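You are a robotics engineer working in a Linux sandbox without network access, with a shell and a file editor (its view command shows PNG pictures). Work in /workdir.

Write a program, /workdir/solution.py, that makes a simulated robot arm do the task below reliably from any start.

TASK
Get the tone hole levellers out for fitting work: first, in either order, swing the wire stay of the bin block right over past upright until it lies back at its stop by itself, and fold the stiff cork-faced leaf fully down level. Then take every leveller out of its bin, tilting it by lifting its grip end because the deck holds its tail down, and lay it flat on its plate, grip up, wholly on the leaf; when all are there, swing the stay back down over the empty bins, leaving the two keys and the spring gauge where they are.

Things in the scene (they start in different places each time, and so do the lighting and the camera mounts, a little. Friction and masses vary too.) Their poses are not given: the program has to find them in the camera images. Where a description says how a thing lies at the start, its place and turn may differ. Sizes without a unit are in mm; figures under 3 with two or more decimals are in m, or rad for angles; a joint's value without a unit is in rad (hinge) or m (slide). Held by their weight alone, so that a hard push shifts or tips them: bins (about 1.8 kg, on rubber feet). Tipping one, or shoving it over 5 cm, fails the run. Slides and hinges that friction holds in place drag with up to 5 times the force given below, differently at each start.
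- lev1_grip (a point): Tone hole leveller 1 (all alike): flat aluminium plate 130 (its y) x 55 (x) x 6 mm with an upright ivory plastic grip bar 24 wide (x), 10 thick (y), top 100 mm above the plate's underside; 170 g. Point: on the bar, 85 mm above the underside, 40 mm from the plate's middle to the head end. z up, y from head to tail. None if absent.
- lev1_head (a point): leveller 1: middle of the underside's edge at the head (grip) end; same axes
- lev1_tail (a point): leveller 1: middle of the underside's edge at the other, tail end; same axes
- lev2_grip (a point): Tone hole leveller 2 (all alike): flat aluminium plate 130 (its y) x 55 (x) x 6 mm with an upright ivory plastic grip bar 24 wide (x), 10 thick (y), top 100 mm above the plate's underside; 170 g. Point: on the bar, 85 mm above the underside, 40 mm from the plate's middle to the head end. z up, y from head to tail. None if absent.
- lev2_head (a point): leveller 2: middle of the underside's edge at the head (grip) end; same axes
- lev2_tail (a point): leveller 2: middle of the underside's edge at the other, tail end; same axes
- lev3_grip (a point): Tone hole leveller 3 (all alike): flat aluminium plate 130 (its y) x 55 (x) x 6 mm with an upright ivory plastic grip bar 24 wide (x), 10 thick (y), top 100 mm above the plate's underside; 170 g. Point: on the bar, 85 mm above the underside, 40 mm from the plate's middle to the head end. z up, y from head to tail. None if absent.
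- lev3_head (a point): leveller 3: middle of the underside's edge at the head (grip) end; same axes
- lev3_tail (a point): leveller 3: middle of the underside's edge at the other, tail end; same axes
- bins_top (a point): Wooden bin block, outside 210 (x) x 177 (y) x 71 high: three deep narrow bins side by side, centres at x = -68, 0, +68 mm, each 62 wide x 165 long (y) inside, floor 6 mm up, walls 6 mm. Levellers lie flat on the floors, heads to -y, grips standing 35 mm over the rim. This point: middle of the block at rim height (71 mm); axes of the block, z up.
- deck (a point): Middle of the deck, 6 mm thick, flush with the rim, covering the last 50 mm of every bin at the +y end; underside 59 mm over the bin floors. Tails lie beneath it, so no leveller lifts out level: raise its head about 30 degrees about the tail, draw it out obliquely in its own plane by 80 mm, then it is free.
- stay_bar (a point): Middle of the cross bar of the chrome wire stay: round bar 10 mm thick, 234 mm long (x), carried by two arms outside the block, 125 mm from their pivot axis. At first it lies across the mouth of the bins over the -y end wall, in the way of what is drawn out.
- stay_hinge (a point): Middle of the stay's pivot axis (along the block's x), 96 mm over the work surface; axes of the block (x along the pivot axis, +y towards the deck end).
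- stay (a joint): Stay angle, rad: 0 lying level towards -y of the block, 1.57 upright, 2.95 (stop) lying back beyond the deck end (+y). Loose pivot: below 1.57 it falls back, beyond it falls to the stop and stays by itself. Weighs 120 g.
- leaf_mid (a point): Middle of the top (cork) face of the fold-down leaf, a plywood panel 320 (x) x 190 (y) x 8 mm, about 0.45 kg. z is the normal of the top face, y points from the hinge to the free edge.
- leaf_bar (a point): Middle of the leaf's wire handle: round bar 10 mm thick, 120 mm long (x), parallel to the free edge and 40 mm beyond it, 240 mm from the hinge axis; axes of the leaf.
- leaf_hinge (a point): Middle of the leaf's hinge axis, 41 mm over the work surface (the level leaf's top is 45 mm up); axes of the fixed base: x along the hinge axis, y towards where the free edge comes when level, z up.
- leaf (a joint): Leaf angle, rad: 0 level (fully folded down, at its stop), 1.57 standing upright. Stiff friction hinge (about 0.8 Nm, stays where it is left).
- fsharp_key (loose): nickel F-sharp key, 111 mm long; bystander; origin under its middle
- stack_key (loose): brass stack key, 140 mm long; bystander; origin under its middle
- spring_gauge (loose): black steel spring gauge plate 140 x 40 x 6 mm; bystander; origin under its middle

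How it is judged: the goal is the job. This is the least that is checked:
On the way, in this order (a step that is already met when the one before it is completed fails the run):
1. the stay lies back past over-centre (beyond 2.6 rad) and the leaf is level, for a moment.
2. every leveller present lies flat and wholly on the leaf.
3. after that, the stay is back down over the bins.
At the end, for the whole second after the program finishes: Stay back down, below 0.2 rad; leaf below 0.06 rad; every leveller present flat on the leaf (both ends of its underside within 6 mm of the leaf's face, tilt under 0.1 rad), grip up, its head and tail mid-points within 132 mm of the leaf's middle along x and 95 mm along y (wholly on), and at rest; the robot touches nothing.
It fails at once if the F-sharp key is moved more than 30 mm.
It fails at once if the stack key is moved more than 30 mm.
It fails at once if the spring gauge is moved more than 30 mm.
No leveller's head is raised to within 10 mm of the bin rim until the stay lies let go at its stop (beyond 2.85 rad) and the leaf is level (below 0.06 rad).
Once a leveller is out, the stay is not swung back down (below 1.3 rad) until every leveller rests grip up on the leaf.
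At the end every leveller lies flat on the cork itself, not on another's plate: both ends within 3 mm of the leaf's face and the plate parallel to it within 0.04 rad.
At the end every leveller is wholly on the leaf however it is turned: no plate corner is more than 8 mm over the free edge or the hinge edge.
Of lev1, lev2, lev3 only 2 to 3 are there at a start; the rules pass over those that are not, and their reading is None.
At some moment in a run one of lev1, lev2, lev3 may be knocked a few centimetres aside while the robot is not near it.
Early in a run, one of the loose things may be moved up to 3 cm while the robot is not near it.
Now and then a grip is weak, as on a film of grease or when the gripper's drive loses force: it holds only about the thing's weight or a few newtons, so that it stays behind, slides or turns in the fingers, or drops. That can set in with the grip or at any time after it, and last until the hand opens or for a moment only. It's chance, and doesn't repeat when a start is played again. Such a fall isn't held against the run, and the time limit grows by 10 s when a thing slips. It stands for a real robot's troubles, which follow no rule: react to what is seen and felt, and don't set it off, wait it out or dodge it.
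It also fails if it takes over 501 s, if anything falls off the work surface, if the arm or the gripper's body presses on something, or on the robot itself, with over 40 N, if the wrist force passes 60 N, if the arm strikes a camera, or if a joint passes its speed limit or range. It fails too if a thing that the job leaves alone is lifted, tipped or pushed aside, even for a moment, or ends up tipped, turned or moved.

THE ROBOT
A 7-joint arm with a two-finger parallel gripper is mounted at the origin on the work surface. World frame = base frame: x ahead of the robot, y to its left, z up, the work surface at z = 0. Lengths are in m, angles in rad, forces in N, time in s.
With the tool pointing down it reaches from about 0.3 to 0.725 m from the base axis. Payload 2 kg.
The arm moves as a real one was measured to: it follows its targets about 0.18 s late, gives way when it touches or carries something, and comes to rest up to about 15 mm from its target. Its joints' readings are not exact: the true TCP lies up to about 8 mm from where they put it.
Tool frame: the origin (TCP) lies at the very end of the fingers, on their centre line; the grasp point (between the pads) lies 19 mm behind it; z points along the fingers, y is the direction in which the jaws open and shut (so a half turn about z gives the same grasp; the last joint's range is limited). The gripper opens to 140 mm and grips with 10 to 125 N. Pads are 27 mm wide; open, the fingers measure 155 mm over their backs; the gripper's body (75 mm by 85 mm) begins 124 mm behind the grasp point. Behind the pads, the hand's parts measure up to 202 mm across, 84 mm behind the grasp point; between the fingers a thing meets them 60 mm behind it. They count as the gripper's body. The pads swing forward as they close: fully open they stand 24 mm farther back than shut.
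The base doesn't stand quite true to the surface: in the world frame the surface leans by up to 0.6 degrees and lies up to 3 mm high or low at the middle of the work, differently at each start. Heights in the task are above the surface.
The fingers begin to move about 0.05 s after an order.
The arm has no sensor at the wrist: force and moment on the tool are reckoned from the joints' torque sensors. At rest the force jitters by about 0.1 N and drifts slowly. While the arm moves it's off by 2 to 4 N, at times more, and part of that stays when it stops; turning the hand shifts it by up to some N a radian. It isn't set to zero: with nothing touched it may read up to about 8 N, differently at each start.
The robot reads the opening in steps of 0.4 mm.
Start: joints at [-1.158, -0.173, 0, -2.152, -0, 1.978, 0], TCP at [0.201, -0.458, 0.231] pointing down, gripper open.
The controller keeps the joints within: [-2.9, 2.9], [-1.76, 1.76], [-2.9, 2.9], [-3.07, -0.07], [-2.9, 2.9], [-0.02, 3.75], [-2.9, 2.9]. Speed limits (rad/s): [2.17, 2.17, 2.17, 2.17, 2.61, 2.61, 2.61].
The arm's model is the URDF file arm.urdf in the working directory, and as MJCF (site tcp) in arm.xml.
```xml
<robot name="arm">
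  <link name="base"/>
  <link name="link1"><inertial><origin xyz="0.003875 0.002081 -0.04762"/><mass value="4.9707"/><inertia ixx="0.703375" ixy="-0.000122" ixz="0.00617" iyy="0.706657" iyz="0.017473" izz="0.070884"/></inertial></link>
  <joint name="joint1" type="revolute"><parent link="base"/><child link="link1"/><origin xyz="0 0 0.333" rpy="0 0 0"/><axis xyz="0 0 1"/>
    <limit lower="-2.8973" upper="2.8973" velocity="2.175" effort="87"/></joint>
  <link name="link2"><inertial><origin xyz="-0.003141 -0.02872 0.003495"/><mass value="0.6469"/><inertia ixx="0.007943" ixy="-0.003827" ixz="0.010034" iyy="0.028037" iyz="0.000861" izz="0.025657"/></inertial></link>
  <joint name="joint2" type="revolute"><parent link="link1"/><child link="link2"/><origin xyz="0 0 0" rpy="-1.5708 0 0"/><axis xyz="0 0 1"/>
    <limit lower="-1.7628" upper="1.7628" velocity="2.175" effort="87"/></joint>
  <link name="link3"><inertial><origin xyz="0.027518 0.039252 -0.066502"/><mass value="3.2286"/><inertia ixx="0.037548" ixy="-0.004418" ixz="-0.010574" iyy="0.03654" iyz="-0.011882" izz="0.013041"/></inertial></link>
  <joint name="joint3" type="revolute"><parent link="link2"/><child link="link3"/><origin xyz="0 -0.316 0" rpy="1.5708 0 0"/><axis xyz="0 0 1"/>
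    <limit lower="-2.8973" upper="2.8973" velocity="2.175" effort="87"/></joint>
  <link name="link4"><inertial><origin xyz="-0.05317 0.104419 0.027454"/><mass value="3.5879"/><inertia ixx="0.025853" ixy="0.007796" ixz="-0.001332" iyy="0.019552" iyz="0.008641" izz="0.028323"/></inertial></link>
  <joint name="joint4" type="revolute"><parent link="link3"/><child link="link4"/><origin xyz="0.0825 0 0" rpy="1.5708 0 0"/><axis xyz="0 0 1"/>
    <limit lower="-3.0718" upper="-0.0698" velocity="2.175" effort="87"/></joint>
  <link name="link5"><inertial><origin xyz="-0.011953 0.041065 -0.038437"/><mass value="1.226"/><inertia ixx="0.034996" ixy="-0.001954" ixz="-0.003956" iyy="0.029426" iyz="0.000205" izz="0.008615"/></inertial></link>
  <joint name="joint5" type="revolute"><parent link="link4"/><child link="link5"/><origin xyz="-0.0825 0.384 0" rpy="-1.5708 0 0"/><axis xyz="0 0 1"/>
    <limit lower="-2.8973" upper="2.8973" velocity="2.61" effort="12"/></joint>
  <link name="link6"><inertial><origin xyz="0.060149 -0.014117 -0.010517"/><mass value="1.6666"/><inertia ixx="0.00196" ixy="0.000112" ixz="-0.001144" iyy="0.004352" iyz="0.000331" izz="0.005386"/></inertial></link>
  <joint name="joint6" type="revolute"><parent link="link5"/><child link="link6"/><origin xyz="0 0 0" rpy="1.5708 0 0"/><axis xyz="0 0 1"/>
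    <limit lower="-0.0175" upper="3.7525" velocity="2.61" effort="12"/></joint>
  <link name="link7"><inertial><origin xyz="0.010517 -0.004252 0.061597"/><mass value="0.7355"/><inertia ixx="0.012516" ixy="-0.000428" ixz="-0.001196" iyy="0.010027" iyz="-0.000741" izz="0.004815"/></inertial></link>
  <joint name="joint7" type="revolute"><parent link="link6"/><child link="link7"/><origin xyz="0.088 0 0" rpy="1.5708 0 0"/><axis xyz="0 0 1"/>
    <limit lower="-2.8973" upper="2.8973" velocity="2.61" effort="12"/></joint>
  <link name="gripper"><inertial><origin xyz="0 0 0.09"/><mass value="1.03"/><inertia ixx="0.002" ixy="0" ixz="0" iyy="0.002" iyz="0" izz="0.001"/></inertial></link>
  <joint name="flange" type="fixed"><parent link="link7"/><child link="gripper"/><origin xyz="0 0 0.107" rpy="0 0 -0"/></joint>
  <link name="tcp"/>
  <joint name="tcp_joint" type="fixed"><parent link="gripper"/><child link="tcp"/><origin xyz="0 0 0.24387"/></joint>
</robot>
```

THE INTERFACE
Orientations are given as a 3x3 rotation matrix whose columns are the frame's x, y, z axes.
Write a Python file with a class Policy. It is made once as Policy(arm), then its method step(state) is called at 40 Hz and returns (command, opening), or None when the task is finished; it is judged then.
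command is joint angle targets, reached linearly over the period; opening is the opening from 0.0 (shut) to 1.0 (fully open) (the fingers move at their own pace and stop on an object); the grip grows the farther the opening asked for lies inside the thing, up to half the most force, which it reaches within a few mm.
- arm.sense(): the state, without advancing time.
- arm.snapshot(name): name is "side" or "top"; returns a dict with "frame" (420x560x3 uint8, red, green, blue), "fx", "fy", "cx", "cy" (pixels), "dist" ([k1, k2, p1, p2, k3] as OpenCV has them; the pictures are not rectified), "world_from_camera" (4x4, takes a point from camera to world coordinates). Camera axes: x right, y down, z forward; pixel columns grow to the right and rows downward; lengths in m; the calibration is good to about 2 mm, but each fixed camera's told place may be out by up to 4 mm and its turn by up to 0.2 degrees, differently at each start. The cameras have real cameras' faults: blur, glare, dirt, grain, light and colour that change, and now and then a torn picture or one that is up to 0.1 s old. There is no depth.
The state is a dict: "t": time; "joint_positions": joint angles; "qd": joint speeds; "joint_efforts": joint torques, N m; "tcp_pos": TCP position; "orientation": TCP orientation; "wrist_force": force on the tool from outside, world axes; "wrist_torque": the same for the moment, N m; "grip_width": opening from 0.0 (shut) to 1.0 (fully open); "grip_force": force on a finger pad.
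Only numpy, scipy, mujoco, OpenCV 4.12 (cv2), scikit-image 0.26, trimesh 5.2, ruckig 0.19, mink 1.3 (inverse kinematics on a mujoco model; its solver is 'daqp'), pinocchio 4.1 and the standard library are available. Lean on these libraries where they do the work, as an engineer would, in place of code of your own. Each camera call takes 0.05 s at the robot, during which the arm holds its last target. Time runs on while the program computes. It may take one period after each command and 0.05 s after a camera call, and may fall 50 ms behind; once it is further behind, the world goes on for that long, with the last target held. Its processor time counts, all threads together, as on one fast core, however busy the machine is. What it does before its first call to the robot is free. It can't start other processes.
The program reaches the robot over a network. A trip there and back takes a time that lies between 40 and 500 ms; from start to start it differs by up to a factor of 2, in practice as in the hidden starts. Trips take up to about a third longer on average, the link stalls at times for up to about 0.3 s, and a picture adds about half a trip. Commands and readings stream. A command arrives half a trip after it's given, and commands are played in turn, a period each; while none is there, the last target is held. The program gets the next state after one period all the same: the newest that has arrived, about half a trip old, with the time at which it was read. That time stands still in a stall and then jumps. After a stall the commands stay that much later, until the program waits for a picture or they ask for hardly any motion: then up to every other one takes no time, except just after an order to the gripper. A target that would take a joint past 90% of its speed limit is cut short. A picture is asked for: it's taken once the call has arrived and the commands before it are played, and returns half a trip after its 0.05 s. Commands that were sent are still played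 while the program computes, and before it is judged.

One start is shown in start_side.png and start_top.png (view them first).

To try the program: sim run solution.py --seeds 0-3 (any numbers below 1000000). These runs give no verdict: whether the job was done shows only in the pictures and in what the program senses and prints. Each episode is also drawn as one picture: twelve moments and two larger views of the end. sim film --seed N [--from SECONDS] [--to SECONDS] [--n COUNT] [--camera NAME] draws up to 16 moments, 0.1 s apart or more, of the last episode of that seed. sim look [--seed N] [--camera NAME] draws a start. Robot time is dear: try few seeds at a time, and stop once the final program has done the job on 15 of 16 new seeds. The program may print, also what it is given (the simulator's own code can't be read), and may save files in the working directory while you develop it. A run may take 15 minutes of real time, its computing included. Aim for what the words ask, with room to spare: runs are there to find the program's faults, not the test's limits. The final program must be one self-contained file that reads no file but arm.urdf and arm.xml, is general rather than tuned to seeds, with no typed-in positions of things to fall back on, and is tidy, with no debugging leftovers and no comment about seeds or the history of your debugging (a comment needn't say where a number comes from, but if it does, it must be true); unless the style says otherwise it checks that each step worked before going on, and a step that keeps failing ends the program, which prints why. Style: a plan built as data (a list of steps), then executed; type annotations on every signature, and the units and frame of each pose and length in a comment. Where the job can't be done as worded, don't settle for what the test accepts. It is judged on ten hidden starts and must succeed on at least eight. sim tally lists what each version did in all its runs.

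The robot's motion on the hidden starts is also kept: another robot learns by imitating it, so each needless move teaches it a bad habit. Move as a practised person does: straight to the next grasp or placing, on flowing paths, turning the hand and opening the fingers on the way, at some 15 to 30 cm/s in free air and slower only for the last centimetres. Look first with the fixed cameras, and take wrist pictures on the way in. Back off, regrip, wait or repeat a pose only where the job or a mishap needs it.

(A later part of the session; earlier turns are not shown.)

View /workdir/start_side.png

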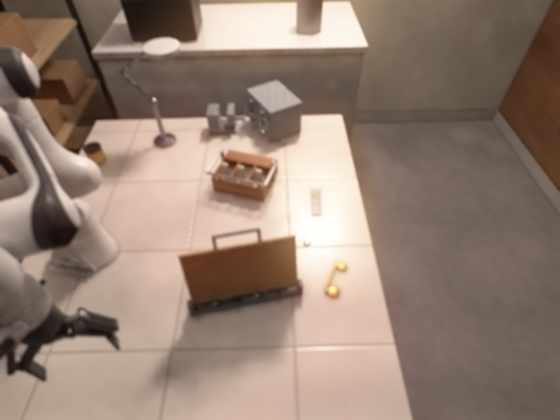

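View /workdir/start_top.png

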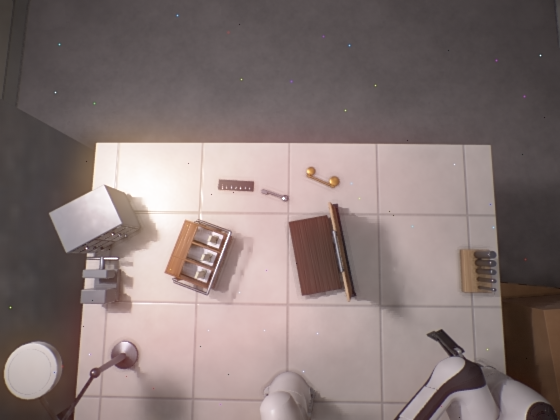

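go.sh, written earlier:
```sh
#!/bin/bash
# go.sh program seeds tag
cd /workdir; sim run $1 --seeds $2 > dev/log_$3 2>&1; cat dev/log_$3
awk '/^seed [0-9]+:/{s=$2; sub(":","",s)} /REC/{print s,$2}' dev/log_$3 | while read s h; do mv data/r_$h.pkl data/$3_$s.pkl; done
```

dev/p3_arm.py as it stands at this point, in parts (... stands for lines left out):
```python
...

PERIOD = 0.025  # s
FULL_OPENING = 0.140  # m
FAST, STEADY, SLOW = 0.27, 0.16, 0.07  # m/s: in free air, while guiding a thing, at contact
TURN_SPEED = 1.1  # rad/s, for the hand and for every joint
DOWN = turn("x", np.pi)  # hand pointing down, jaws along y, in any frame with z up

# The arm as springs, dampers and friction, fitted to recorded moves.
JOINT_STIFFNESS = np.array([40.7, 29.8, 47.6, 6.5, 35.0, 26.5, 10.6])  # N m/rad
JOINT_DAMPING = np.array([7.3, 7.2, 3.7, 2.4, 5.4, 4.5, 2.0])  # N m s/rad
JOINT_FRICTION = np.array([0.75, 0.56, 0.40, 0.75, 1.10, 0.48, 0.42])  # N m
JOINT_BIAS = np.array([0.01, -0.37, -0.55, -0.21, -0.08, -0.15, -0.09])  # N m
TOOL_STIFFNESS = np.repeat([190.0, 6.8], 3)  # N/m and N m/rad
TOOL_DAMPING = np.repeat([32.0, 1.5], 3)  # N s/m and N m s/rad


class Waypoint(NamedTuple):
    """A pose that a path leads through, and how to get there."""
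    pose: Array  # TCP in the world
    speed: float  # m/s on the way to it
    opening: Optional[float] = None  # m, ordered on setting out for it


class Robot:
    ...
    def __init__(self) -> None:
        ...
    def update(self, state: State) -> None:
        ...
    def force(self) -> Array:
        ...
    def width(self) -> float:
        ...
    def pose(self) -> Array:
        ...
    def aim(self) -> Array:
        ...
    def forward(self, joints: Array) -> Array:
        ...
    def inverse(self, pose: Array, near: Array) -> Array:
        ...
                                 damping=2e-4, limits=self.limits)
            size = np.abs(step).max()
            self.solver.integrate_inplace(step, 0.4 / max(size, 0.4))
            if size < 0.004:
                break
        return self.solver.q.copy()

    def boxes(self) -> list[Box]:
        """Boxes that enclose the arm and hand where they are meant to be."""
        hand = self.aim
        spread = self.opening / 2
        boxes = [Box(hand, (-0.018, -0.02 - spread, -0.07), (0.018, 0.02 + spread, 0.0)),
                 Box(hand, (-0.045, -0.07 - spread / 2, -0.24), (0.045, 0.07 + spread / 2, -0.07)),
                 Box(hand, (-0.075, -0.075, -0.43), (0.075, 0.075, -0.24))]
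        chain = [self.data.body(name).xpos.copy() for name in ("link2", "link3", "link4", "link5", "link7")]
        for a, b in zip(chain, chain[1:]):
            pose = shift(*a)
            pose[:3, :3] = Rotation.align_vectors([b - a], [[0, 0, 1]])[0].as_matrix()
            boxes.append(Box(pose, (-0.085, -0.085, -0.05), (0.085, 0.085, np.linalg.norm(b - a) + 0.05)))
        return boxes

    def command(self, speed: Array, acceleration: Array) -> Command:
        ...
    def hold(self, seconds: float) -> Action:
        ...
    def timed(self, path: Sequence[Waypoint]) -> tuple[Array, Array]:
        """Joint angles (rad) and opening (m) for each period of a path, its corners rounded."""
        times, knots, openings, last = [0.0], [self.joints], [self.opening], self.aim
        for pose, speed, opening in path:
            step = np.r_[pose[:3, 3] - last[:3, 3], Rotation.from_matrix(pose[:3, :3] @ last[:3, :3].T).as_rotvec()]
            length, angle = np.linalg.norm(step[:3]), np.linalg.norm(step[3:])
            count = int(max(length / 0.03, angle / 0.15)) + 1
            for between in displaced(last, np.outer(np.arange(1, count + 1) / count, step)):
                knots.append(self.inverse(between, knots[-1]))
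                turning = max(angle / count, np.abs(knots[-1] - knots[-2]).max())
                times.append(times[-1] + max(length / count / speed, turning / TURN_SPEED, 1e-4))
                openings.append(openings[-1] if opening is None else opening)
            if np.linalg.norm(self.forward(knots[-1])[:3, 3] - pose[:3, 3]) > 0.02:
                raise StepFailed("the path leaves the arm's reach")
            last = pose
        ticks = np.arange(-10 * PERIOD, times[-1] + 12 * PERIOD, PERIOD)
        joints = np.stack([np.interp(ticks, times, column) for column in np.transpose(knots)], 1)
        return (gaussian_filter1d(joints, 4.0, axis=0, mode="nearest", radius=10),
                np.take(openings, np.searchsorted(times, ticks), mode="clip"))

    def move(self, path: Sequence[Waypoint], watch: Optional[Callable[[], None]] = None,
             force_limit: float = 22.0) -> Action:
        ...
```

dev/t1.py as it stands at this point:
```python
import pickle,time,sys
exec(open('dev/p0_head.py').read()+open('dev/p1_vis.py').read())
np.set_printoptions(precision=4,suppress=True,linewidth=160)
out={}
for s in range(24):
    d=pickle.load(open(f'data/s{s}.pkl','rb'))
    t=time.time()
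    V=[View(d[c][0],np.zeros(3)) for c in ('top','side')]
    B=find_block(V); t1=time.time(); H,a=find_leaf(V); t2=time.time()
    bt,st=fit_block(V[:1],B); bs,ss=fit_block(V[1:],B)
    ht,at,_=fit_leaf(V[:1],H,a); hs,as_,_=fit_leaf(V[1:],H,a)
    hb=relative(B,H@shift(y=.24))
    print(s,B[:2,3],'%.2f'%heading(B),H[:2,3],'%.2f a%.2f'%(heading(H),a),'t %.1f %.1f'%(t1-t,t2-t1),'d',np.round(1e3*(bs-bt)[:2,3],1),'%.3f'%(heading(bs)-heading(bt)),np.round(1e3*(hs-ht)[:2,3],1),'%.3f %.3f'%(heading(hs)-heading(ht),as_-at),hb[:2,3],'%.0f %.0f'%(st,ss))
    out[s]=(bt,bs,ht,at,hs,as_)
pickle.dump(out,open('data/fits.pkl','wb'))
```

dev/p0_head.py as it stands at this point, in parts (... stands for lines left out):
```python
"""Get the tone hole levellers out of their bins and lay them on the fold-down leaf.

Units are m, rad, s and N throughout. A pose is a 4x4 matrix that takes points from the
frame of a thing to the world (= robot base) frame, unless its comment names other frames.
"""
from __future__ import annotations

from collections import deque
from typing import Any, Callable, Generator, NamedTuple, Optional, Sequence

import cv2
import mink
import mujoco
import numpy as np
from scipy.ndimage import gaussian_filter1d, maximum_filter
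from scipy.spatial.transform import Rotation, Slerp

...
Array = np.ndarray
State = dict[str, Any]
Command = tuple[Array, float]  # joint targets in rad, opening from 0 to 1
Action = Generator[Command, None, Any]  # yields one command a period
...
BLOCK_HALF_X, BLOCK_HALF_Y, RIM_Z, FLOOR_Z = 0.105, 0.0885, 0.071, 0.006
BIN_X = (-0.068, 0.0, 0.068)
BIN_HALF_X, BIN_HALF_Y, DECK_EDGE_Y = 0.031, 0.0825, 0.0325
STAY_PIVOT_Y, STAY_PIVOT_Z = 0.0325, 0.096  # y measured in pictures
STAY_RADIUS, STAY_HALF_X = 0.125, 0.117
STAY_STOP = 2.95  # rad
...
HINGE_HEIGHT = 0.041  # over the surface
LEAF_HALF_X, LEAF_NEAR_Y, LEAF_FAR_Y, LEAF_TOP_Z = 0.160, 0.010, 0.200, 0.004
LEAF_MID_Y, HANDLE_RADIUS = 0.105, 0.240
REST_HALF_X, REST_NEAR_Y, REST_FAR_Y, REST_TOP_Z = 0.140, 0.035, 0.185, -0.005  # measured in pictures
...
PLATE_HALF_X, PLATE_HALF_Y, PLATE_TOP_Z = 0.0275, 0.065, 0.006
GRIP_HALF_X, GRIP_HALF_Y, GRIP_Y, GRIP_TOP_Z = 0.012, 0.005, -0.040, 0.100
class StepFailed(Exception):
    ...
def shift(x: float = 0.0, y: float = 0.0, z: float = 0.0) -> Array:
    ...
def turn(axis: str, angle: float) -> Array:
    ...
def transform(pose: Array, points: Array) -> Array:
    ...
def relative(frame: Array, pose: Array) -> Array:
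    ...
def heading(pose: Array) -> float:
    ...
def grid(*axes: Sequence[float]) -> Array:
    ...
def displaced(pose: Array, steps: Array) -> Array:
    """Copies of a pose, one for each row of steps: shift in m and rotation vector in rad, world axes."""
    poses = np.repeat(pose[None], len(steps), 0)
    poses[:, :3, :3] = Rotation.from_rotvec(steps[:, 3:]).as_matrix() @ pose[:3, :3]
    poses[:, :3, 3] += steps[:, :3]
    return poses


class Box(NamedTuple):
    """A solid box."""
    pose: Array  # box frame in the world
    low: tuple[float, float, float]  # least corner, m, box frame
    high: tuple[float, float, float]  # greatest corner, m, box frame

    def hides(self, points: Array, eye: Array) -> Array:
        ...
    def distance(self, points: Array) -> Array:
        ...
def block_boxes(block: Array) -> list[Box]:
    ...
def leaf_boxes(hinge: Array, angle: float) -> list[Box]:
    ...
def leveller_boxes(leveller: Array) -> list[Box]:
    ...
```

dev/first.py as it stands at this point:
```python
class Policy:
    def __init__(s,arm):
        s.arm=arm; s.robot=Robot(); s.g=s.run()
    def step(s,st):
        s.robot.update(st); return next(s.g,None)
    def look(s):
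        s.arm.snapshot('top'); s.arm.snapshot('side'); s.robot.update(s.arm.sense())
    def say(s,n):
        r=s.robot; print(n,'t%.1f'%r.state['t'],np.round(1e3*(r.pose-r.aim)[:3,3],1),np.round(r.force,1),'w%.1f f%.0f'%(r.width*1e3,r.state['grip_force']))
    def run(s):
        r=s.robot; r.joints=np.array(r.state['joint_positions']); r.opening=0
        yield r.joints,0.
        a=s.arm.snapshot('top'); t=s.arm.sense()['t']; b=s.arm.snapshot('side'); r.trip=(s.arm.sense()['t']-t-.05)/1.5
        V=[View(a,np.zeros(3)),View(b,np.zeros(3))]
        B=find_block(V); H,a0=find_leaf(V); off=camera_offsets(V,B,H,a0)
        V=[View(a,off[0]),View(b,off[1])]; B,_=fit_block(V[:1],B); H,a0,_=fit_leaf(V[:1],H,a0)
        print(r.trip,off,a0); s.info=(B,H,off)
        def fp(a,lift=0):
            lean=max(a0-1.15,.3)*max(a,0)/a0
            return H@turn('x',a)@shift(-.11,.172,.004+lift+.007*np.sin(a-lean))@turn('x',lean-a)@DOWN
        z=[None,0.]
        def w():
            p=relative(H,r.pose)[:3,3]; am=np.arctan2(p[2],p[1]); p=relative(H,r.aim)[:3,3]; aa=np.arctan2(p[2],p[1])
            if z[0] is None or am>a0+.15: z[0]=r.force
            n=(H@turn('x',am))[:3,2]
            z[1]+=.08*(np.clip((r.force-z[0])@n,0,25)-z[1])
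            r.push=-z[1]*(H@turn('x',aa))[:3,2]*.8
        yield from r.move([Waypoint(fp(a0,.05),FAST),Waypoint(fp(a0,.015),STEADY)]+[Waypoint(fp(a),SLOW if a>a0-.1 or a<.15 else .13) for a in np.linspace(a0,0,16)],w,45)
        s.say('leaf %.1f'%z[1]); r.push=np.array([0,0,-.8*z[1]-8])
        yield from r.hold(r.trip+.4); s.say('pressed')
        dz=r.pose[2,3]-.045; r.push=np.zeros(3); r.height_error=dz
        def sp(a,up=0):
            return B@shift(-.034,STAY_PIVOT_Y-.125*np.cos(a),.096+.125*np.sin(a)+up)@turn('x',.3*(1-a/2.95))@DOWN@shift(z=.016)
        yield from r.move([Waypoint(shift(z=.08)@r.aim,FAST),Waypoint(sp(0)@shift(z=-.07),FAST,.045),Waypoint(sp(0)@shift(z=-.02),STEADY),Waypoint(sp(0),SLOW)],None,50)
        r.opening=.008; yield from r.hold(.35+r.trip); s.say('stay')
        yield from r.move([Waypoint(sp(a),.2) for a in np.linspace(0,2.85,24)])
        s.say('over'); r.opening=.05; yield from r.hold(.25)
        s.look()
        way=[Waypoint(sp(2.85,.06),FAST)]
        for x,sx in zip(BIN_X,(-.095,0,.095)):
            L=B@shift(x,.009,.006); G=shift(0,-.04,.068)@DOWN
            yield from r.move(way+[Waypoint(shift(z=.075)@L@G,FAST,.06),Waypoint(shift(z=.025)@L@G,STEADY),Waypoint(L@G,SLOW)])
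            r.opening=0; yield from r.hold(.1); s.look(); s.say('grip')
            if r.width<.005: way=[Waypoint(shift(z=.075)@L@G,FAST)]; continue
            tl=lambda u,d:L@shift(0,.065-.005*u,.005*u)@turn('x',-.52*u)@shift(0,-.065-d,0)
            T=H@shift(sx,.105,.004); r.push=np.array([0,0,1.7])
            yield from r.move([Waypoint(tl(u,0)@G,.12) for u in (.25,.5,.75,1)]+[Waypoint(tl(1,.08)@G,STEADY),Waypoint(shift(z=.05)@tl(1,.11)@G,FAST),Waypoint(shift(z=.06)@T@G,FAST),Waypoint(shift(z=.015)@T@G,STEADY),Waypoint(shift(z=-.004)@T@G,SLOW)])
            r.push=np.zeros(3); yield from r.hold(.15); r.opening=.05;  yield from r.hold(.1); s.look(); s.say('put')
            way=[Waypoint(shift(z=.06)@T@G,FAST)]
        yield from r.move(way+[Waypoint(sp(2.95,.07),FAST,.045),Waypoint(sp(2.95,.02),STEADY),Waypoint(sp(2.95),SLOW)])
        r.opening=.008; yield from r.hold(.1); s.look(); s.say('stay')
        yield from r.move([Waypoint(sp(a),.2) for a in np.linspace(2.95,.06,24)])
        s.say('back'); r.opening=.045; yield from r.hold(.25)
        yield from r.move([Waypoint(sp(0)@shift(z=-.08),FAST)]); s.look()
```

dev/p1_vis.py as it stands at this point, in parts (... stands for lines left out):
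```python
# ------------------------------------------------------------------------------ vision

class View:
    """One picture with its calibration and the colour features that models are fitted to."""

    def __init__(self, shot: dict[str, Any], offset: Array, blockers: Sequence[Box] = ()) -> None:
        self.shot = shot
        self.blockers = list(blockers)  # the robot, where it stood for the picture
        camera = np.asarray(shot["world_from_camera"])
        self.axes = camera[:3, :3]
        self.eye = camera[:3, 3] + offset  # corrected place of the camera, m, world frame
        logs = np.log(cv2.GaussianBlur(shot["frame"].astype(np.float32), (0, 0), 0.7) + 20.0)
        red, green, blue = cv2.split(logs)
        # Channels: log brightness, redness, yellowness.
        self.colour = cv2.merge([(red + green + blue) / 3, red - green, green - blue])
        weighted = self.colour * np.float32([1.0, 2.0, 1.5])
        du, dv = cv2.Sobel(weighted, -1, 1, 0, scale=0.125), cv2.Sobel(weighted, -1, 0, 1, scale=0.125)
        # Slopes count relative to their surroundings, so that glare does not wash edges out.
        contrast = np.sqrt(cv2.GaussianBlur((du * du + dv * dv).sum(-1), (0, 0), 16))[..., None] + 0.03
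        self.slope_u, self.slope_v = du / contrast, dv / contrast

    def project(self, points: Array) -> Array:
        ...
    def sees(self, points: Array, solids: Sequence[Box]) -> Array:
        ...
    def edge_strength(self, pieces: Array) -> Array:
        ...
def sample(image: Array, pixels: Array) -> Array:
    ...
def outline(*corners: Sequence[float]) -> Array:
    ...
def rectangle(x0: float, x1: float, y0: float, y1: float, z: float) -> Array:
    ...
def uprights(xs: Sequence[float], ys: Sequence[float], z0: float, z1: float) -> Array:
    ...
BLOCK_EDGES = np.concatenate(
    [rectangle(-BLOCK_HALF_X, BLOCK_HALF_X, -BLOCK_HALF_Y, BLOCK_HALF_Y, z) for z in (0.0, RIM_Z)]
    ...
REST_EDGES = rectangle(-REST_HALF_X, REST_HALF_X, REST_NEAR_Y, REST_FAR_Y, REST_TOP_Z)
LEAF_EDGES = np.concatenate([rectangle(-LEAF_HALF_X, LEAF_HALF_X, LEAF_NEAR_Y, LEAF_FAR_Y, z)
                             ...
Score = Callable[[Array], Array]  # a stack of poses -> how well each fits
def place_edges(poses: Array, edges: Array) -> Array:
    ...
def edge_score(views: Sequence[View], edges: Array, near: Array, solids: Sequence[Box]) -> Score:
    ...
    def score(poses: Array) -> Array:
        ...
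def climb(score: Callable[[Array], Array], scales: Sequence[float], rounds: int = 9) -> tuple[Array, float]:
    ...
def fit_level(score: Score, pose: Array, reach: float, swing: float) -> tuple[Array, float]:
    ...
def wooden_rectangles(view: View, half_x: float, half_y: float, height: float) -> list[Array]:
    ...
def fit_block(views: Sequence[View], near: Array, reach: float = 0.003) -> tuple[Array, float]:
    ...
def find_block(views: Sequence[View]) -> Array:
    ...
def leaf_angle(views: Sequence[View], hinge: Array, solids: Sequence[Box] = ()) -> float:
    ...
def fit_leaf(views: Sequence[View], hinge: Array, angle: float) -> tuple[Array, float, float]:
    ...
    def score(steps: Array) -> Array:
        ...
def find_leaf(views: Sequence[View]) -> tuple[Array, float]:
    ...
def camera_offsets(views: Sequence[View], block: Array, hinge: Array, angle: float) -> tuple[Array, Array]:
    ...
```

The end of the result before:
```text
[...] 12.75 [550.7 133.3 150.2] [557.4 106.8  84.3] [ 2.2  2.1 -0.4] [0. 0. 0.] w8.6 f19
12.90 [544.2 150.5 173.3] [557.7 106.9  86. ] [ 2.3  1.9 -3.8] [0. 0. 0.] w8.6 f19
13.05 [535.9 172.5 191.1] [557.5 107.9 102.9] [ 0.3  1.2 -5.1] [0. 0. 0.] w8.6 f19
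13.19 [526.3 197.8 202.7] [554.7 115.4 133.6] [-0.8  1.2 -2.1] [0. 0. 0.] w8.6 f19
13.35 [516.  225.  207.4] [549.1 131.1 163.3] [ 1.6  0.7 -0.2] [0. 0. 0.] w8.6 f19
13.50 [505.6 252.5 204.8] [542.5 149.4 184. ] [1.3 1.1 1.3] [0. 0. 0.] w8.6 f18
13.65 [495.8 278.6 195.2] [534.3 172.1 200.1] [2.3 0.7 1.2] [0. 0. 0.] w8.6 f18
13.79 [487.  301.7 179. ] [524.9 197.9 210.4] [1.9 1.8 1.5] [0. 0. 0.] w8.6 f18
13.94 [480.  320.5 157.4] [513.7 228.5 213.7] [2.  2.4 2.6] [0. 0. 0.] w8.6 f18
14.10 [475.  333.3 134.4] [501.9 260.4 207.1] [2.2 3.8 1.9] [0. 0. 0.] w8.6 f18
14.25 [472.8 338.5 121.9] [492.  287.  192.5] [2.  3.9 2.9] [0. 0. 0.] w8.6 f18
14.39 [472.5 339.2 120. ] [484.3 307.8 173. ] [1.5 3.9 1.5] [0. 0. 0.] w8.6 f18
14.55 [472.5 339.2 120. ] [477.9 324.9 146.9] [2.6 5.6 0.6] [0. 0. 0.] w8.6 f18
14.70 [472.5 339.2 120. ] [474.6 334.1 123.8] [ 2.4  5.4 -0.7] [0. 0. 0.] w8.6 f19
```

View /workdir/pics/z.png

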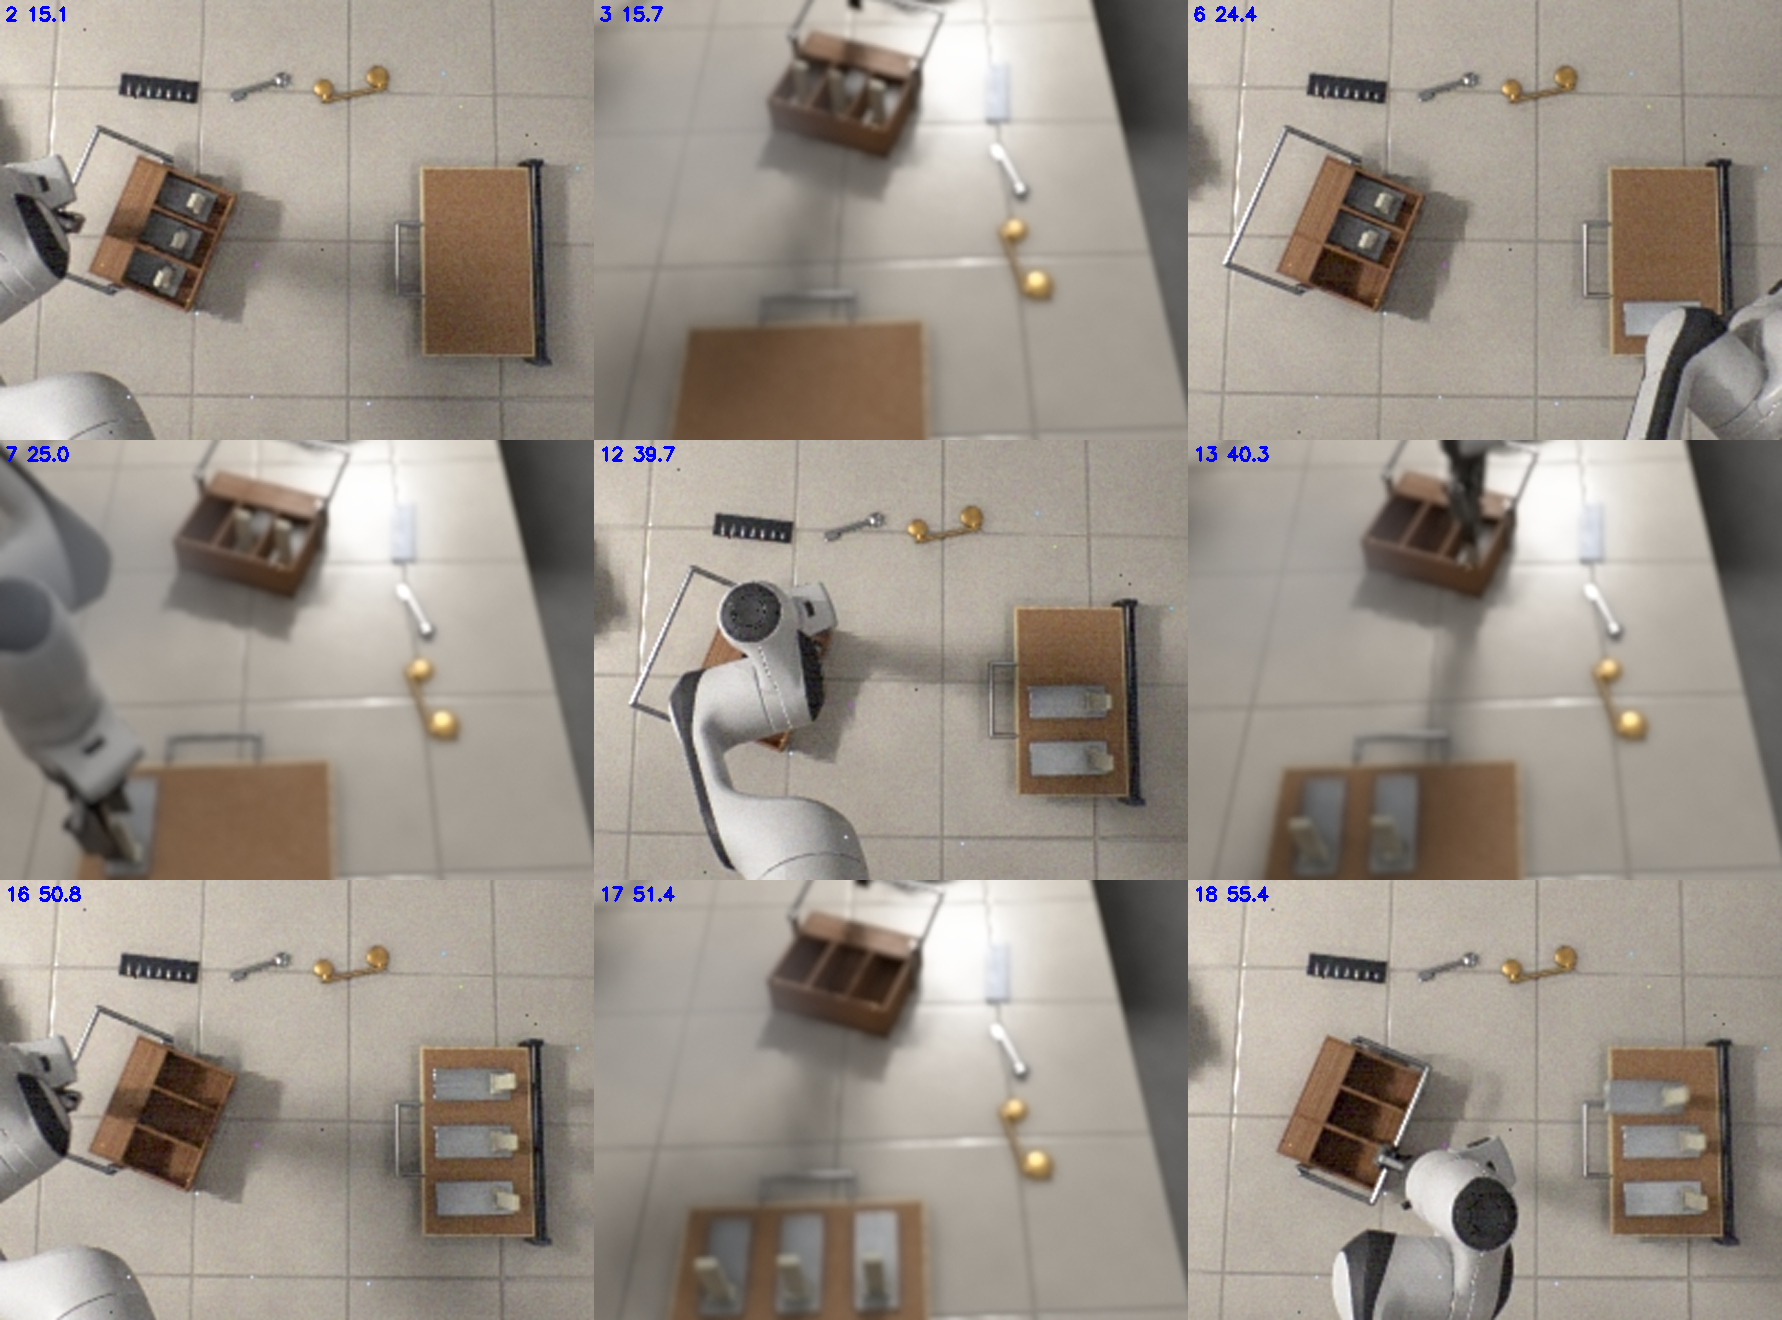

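```bash
cd /workdir; cat > dev/a4.py <<'E'
import pickle,glob,numpy as np,mujoco
from scipy.optimize import least_squares
np.set_printoptions(precision=3,suppress=True,linewidth=200)
m=mujoco.MjModel.from_xml_path('arm.xml');d=mujoco.MjData(m)
I=lambda t,T,X:np.stack([np.interp(t,T,X[:,j]) for j in range(7)],-1);dt=.0125;S=[]
def add(L,h):
    Q=np.array([l[0][0] for l in L]);T=np.array([l[1]['t'] for l in L]);q=np.array([l[1]['joint_positions'] for l in L])
    ti=np.arange(len(L))/40;ti=ti+np.median(T-ti)+2*h;T,u=np.unique(T,return_index=True);tt=np.arange(ti[0],T[-1],dt);q=I(tt,T,q[u]);Ms=[];P=[];R=[]
    for x in q:
        d.qpos[:]=x;mujoco.mj_forward(m,d);Jp=np.zeros((3,7));Jr=Jp.copy();mujoco.mj_jacSite(m,d,Jp,Jr,0)
        M=np.zeros((7,7))
        for j in range(7): mujoco.mj_mulM(m,d,M[j],np.eye(7)[j])
        Ms.append(M);P.append(Jp.T@Jp);R.append(Jr.T@Jr)
    S.append((tt,ti,Q,q,Ms,P,R))
L=pickle.load(open(sorted(glob.glob('data/id_*'))[0],'rb'));add(L,100/40-L[100][1]['t'])
for f,h,segs in (('a_1',.25,[(16.3,18.9),(25.9,29.2),(39.9,43.8)]),('a_2',.167,[(25.1,28.8),(35.7,39.3),(46.2,50.4)])):
    L=pickle.load(open(f'data/{f}.pkl','rb'))['log']
    for a,b in segs: add([l for l in L if a<l[1]['t']<b],h)
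E=np.eye(7)
def sim(X):
  o=[];n=len(X)
  for si,(tt,ti,Q,q,Ms,P,R) in enumerate(S):
    x=np.tile(q[0],(n,1));v=np.zeros((n,7));qc=I(tt[:,None]-X[:,32+si],ti,Q)
    c=lambda i:X[:,i,None,None]
    for k in range(len(tt)):
        if k%3==0:o.append(x-q[k])
        K=X[:,:7,None]*E+c(28)*P[k]+c(29)*R[k];D=X[:,7:14,None]*E+c(30)*P[k]+c(31)*R[k]
        rhs=(v@Ms[k]/dt+(K@(qc[k]-x)[...,None])[...,0]-X[:,21:28])[...,None];w=abs(v)+.003
        for _ in range(3): w=np.linalg.solve(Ms[k]/dt+D+(X[:,14:21]/(abs(w)+2e-4))[...,None]*E,rhs)[...,0]
        v=w;x=x+dt*v
  return np.stack(o,1).reshape(n,-1)
x0=np.r_[np.r_[40,30,50,15,35,25,10,7,7,4,3,5,4,2,[.6]*7,[0]*7,200,7,32,2.]*1.8,[.025]*len(S)]
sc=np.r_[[25]*7,[6]*7,[2]*14,500,15,40,3,[.05]*len(S)]
def fun(X): return np.c_[sim(X)*100,(X-x0)/sc]
r=least_squares(lambda x:fun(x[None])[0],x0,lambda x:(lambda F:((F[1:]-F[0])/(sc[:,None]*1e-3)).T)(fun(np.vstack([x,x+np.diag(sc*1e-3)]))),x_scale=sc,max_nfev=30)
print(r.x[:28].reshape(4,7),r.x[28:],sim(r.x[None]).reshape(-1,7).std(0)*1e3)
E
OMP_NUM_THREADS=1 python3 dev/a4.py
cat > dev/tear.py <<'E'
import pickle,numpy as np,cv2
R=[]
for s in range(24):
    d=pickle.load(open(f'data/s{s}.pkl','rb'))
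    for c in ('top','side'):
        F=[np.log(f['frame'].mean(-1).astype(np.float32)+20) for f in d[c]];F=[cv2.GaussianBlur(f,(0,0),1.5)-cv2.GaussianBlur(f,(0,0),4) for f in F];M=np.median(F,0)
        for i,f in enumerate(F): R.append(((abs(f-M)>.04).sum(),s,c,i,d[c][i]['frame'],abs(f-M)))
R.sort(key=lambda r:-r[0]);print([r[:4] for r in R[:12]],len(R))
cv2.imwrite('pics/z.png',np.hstack([np.vstack([r[4][...,::-1],np.dstack([np.clip(r[5]*2000,0,255)]*3)]) for r in R[:3]]))
E
python3 dev/tear.py
```

View /workdir/pics/z.png

```text
[[103.106  68.174  65.482  14.059  84.842  67.726  39.313]
 [ 15.257  11.847  -1.255   4.379   6.328   8.28    5.113]
 [  1.077   1.471   1.621   1.511   3.231   1.217   1.647]
 [  0.383  -0.959  -0.221  -0.382   0.047  -0.162  -0.337]] [355.1    30.946  23.792   4.368   0.095   0.1     0.101   0.103   0.096   0.096   0.095] [2.687 2.261 2.041 3.153 1.123 2.528 2.597]
[(np.int64(2036), 9, 'top', 2), (np.int64(1284), 9, 'top', 0), (np.int64(1222), 4, 'side', 1), (np.int64(1045), 4, 'side', 0), (np.int64(1036), 9, 'top', 1), (np.int64(1029), 6, 'top', 2), (np.int64(992), 21, 'side', 2), (np.int64(984), 4, 'side', 2), (np.int64(959), 6, 'top', 1), (np.int64(872), 6, 'top', 0), (np.int64(825), 21, 'side', 0), (np.int64(721), 2, 'top', 2)] 152
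[ WARN:0@1.373] global loadsave.cpp:1063 imwrite_ Unsupported depth image for selected encoder is fallbacked to CV_8U.
```

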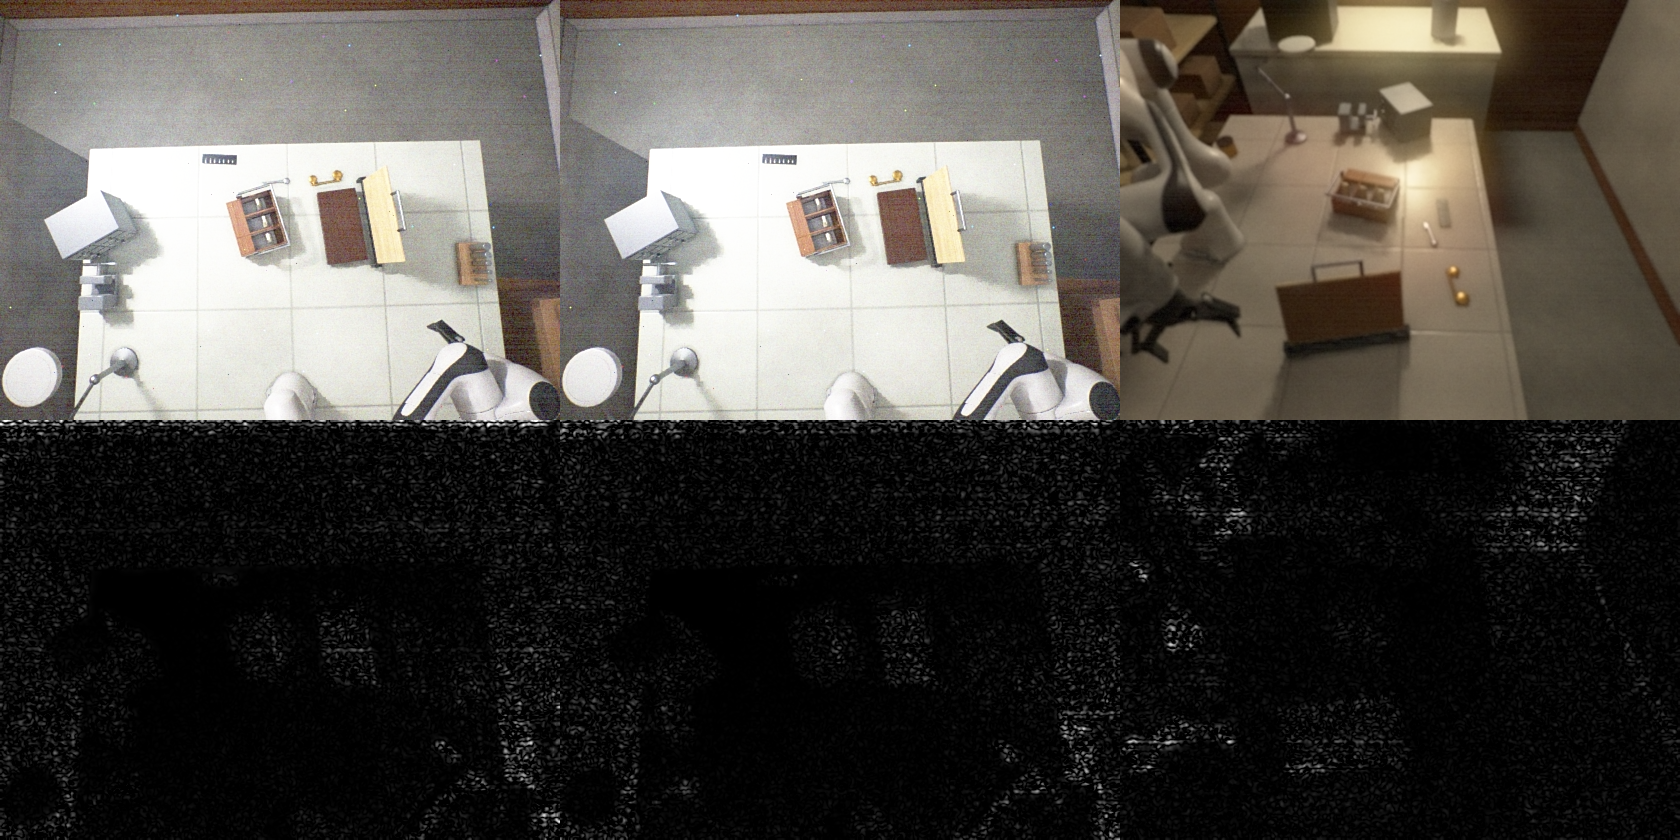

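```bash
cd /workdir; python3 - <<'E'
import re
p='dev/p3_arm.py';s=open(p).read()
a=s.index('# The arm as springs');b=s.index('class Waypoint')
s=s[:a]+'''# The arm as springs, dampers and friction, estimated from recorded moves.
JOINT_STIFFNESS = np.array([103.0, 68.0, 65.0, 14.0, 85.0, 68.0, 39.0])  # N m/rad
JOINT_DAMPING = np.array([15.3, 11.8, 4.0, 4.4, 6.3, 8.3, 5.1])  # N m s/rad
JOINT_FRICTION = np.array([1.08, 1.47, 1.2, 1.51, 3.0, 1.22, 1.65])  # N m
JOINT_BIAS = np.array([0.38, -0.96, -0.22, -0.38, 0.05, -0.16, -0.34])  # N m
TOOL_STIFFNESS = np.repeat([355.0, 31.0], 3)  # N/m and N m/rad
TOOL_DAMPING = np.repeat([24.0, 4.4], 3)  # N s/m and N m s/rad


'''+s[b:]
s=s.replace('''    def boxes(self)''','''    def reaches(self, poses: Sequence[Array], joints: Array) -> Optional[Array]:
        """Joint angles (rad) after going from joints through world TCP poses, or None if one is missed."""
        for pose in poses:
            joints = self.inverse(pose, joints)
            miss = difference(self.forward(joints), pose)
            if np.linalg.norm(miss[:3]) > 0.004 or np.linalg.norm(miss[3:]) > 0.07:
                return None
        return joints

    def boxes(self)''').replace('''np.r_[pose[:3, 3] - last[:3, 3], Rotation.from_matrix(pose[:3, :3] @ last[:3, :3].T).as_rotvec()]''','difference(last, pose)')
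open(p,'w').write(s)
p='dev/p0_head.py';s=open(p).read()
s=s.replace('''class Box(''','''def difference(start: Array, end: Array) -> Array:
    """The step from one pose to another, in the form that displaced takes."""
    return np.r_[end[:3, 3] - start[:3, 3], Rotation.from_matrix(end[:3, :3] @ start[:3, :3].T).as_rotvec()]


class Box(''').replace(', Slerp','').replace('from collections import deque\n','from collections import deque\nfrom dataclasses import dataclass\nfrom functools import partial\n').replace('Generator, Named','Generator, Iterator, Named')
s+='''def stay_frame(block: Array, angle: float) -> Array:
    """World pose of the middle of the stay's bar at an angle in rad; +y points to the pivot."""
    return block @ shift(0.0, STAY_PIVOT_Y, STAY_PIVOT_Z) @ turn("x", -angle) @ shift(y=-STAY_RADIUS)


def wire_boxes(bar: Array, half_x: float, length: float) -> list[Box]:
    """A 10 mm cross bar with two arms along +y of its frame; half_x and length in m."""
    r = 0.005
    return [Box(bar, (-half_x, -r, -r), (half_x, r, r))] + [Box(bar, (x - r, -r, -r), (x + r, length, r))
                                                            for x in (-half_x, half_x)]


@dataclass(eq=False)
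class Leveller:
    """What is known of one leveller."""
    pose: Array  # leveller frame in the world; if lost, where it was last known
    slot_x: float  # m, hinge frame: its intended place on the leaf
    placed: bool = False
    lost: bool = False


@dataclass
class Scene:
    """What is known of the work."""
    block: Array  # block frame in the world
    hinge: Array  # hinge frame in the world
    leaf: float  # rad
    stay: float  # rad
    levellers: list[Leveller]

    def others(self, one: Optional[Leveller]) -> list[Box]:
        """Boxes of every leveller but one."""
        return [box for other in self.levellers if other is not one and not other.lost
                for box in leveller_boxes(other.pose)]

    def solids(self, but: Optional[Leveller] = None) -> list[Box]:
        """Boxes of everything that takes part in the job, leaving out one leveller."""
        handle = self.hinge @ turn("x", self.leaf) @ shift(y=HANDLE_RADIUS) @ turn("z", np.pi)
        barrel = Box(self.hinge, (-0.175, -0.010, -HINGE_HEIGHT), (0.175, 0.008, 0.006))
        return [*block_boxes(self.block), *leaf_boxes(self.hinge, self.leaf), barrel,
                *wire_boxes(stay_frame(self.block, self.stay), STAY_HALF_X, STAY_RADIUS),
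                *wire_boxes(handle, 0.06, 0.04), *self.others(but)]

    def in_bin(self, pose: Array) -> bool:
        """Whether a leveller at this world pose has its tail down inside the block."""
        x, y, z = (relative(self.block, pose) @ shift(y=PLATE_HALF_Y))[:3, 3]
        return abs(x) < BLOCK_HALF_X and abs(y) < BLOCK_HALF_Y + 0.005 and z < RIM_Z - 0.01

    def on_cork(self, pose: Array) -> bool:
        """Whether a leveller at this world pose lies grip up and flat at the level leaf's height."""
        local = relative(self.hinge, pose)
        return local[2, 2] > np.cos(0.025) and abs(local[2, 3] - LEAF_TOP_Z) < 0.002

    def well_placed(self, leveller: Leveller) -> bool:
        """Whether it lies flat on the cork, wholly on the leaf and on no other plate."""
        rim = grid(np.linspace(-PLATE_HALF_X, PLATE_HALF_X, 5), np.linspace(-PLATE_HALF_Y, PLATE_HALF_Y, 9), [0.003])
        local = transform(relative(self.hinge, leveller.pose), rim)
        over = np.abs(local[:, :2] - (0.0, LEAF_MID_Y)) - (LEAF_HALF_X - 0.004, LEAF_FAR_Y - LEAF_MID_Y - 0.001)
        return bool(self.on_cork(leveller.pose) and over.max() < 0
                    and clearance(transform(leveller.pose, rim), self.others(leveller)) > -0.001)


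def clearance(points: Array, solids: Sequence[Box]) -> float:
    """Least distance in m from world points (..., 3) to the solids and the work surface."""
    return float(min([points[..., 2].min()] + [box.distance(points).min() for box in solids]))


'''
open(p,'w').write(s)
E
sed -i 's/        weighted = self.colour/        self.colour -= np.median(sample(self.colour, self.project(SURFACE_SAMPLES)), 0)\n&/; s/# Channels: log brightness, redness, yellowness./# Channels: log brightness, redness and yellowness, each relative to the work surface./' dev/p1_vis.py
sed -i 's/^class View:/SURFACE_SAMPLES = grid(np.linspace(0.3, 0.8, 20), np.linspace(-0.45, 0.45, 30), [0.0])  # m, world frame\n\n\n&/' dev/p1_vis.py
python3 - <<'E'
s=open('/workdir/dev/first.py').read()
s=s.replace("Waypoint(shift(z=-.004)@T@G,SLOW)])","Waypoint(shift(z=-.004)@T@G,SLOW)],None,50)").replace("            T=H@shift(sx","            s.n=int(s.rng.uniform(55,105)); T=H@shift(sx")
s=s.replace("s.robot.update(st); return next(s.g,None)","""s.robot.update(st); c=next(s.g,None); s.n-=1
        if s.n==-10: s.info[3].append(s.robot.pose)
        return (c[0],.1) if c and -20<s.n<0 else c""").replace("s.g=s.run()","s.g=s.run(); s.n=-99; s.rng=np.random.default_rng()").replace("(B,H,off)","(B,H,off,[])")
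s=s[:s.index("        yield from r.move(way+[Waypoint(sp(2.95,.07)")]
s=s.replace("s.look(); s.say('put')","").replace("yield from r.hold(.1); s.look(); s.say('grip')","yield from r.hold(.4+r.trip); s.say('grip')").replace("            way=[Waypoint(shift(z=.06)@T@G,FAST)]","            yield from r.move([Waypoint(shift(z=.08)@T@G,FAST),Waypoint(shift(.3,0,.28)@DOWN,FAST)]); s.look(); way=[]").replace("way=[Waypoint(shift(z=.075)@L@G,FAST)]","way=[Waypoint(shift(z=.075)@L@G,FAST)]")
open('/workdir/dev/drop.py','w').write(s)
E
cat dev/p0_head.py dev/p1_vis.py dev/p3_arm.py dev/drop.py dev/rec.py > dev/run.py; dev/go.sh dev/run.py 9-13 d
```

```text
seed 9: ran (48.72 s, 1.96 s of it while the program computed)
  peaks (forces smoothed over 0.04 s; joint_speed as a share of its limit): {'wrist_N': 7.82, 'joint_speed': 0.52}
  printed:
    0.32226666666666665 (array([-3.30772567e-03,  3.75579987e-07, -2.83715089e-05]), array([ 0.00321749, -0.00722007,  0.01045291])) 1.7434073416680338
    leaf 0.9 t8.2 [ 7.1  1.4 11.2] [-0.9  1.8  0.9] w-0.0 f1
    pressed t8.9 [6.7 1.8 3.9] [-2.7  3.8  4.8] w-0.0 f3
    stay t11.8 [-1.3 -5.3 -1.1] [-3.6  2.3 -1.4] w8.6 f19
    over t14.1 [  3.  -10.7  22.2] [-2.7  2.4  0.5] w8.6 f19
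    grip t18.3 [-1.  -1.2 -0.3] [-3.5  4.   1.2] w7.8 f62
    grip t28.7 [-0.9 -1.2  0.5] [-3.6  4.   0.2] w7.8 f63
    grip t39.5 [-1.  -0.5  1.2] [-2.2  4.2 -1.1] w7.4 f63
    REC 364827
seed 10: ran (48.75 s, 2.16 s of it while the program computed)
  peaks (forces smoothed over 0.04 s; joint_speed as a share of its limit): {'wrist_N': 12.02, 'joint_speed': 0.5}
  printed:
    0.33886666666666665 (array([-3.13191794e-03, -3.89613801e-05, -3.50099580e-05]), array([ 0.00319694, -0.00623057,  0.0011957 ])) 1.7378358659101758
    leaf 4.5 t8.3 [ 5.5 -3.8 11.1] [ 3.8 -2.3  5.9] w-0.0 f1
    pressed t9.1 [ 5.4 -3.3  4.9] [ 1.  -0.8 12.5] w0.0 f5
    stay t12.1 [-2.1 -3.  -3.5] [ 0.4 -0.6  4.3] w8.6 f20
    over t14.4 [ -2.3 -11.5  25.3] [0.9 0.2 3.8] w8.6 f19
    grip t18.7 [-0.2 -1.8 -1.1] [0.4 0.6 1.8] w7.8 f62
    grip t29.1 [-1.2 -0.5 -0.8] [0.4 1.6 3.9] w7.8 f62
    grip t39.6 [-1.2  0.2 -0.2] [0.7 1.6 1.3] w7.8 f62
    REC 0e332d
seed 11: ran (27.12 s, 2.0 s of it while the program computed)
  peaks (forces smoothed over 0.04 s; joint_speed as a share of its limit): {'wrist_N': 6.9, 'joint_speed': 0.51}
  printed:
    0.3888666666666667 (array([2.48313238e-03, 2.59879340e-05, 2.54579587e-06]), array([-0.00248425, -0.00041422,  0.0050545 ])) 1.4042184380048535
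    leaf 3.9 t7.3 [ 3.6 -5.7 14.2] [ 1.3 -1.   2.5] w-0.0 f1
    pressed t8.1 [ 2.3 -4.  -0. ] [2.5 0.2 5. ] w0.0 f3
    stay t13.2 [-2.4 -2.8 -2.9] [-3.2  1.5 -2.8] w8.2 f0
    over t15.6 [-16.  -12.4  25.4] [-1.4  2.   1.5] w8.2 f0
    grip t20.3 [-0.2 -3.9 -0.3] [-1.4 -0.1 -1. ] w0.0 f0
    grip t22.9 [ 0.  -4.1 -0.7] [-0.8  1.6  0.1] w0.0 f0
    grip t25.4 [-0.  -4.3 -0.9] [-1.4 -1.2 -2.3] w0.0 f0
    REC 1a7786
seed 12: ran (54.43 s, 2.09 s of it while the program computed)
  peaks (forces smoothed over 0.04 s; joint_speed as a share of its limit): {'wrist_N': 9.39, 'joint_speed': 0.5}
  printed:
    0.49999999999999994 (array([ 9.93476193e-04, -6.50123718e-05, -7.00782645e-06]), array([-0.00073148,  0.00441222, -0.00317986])) 1.6696846745229208
    leaf 3.9 t8.6 [ 6.4 -5.3 22.1] [ 4.7 -1.3  2.1] w-0.0 f1
    pressed t9.5 [ 6.1 -3.2  3.9] [1.8 0.3 8.9] w0.0 f4
    stay t13.0 [-1.1 -3.8 -2.4] [1.4 1.5 0.1] w8.6 f19
    over t15.3 [  9.9 -33.3  55.8] [ 1.9 -0.7  2.5] w8.6 f18
    grip t20.3 [ 0.1 -1.5 -0.7] [3.1 2.  0.4] w7.4 f62
    grip t31.9 [-0.1 -1.9 -0.4] [2.  0.1 2.1] w7.4 f61
    grip t44.0 [-0.2 -1.6  0.5] [ 3.2 -0.2 -1. ] w7.4 f62
    REC 9a0694
seed 13: ran (50.22 s, 1.97 s of it while the program computed)
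  peaks (forces smoothed over 0.04 s; joint_speed as a share of its limit): {'wrist_N': 10.98, 'joint_speed': 0.5}
  printed:
    0.46666666666666673 (array([-3.85464118e-03,  1.38294366e-04,  1.60621705e-05]), array([0.00396153, 0.00221296, 0.0053924 ])) 1.5754488242855578
    leaf 4.7 t8.0 [ 4.7 -5.1 19. ] [ 2.3 -2.8  4.4] w-0.0 f1
    pressed t8.9 [ 4.2 -3.3  3.5] [ 2.9 -0.4 10.2] w0.0 f4
    stay t11.8 [-2.7 -4.1 -3.2] [-0.6 -1.1 -0.8] w8.6 f20
    over t14.1 [ -4.  -26.1  47.2] [ 0.7 -0.1  3.9] w8.6 f19
    grip t18.9 [-0.4 -2.  -0.6] [0.2 0.7 0.9] w7.8 f62
    grip t29.8 [-1.4  0.4 -0.3] [ 1.2  1.5 -0.5] w7.8 f62
    grip t40.8 [-2.   0.5 -0.3] [ 1.1 -0.2  1.8] w10.5 f0
    REC c95a4f
seed 9 drawn, picture: /workdir/pics/film_33_9.png
seed 10 drawn, picture: /workdir/pics/film_33_10.png
seed 11 drawn, picture: /workdir/pics/film_33_11.png
seed 12 drawn, picture: /workdir/pics/film_33_12.png
seed 13 drawn, picture: /workdir/pics/film_33_13.png
5 run
```

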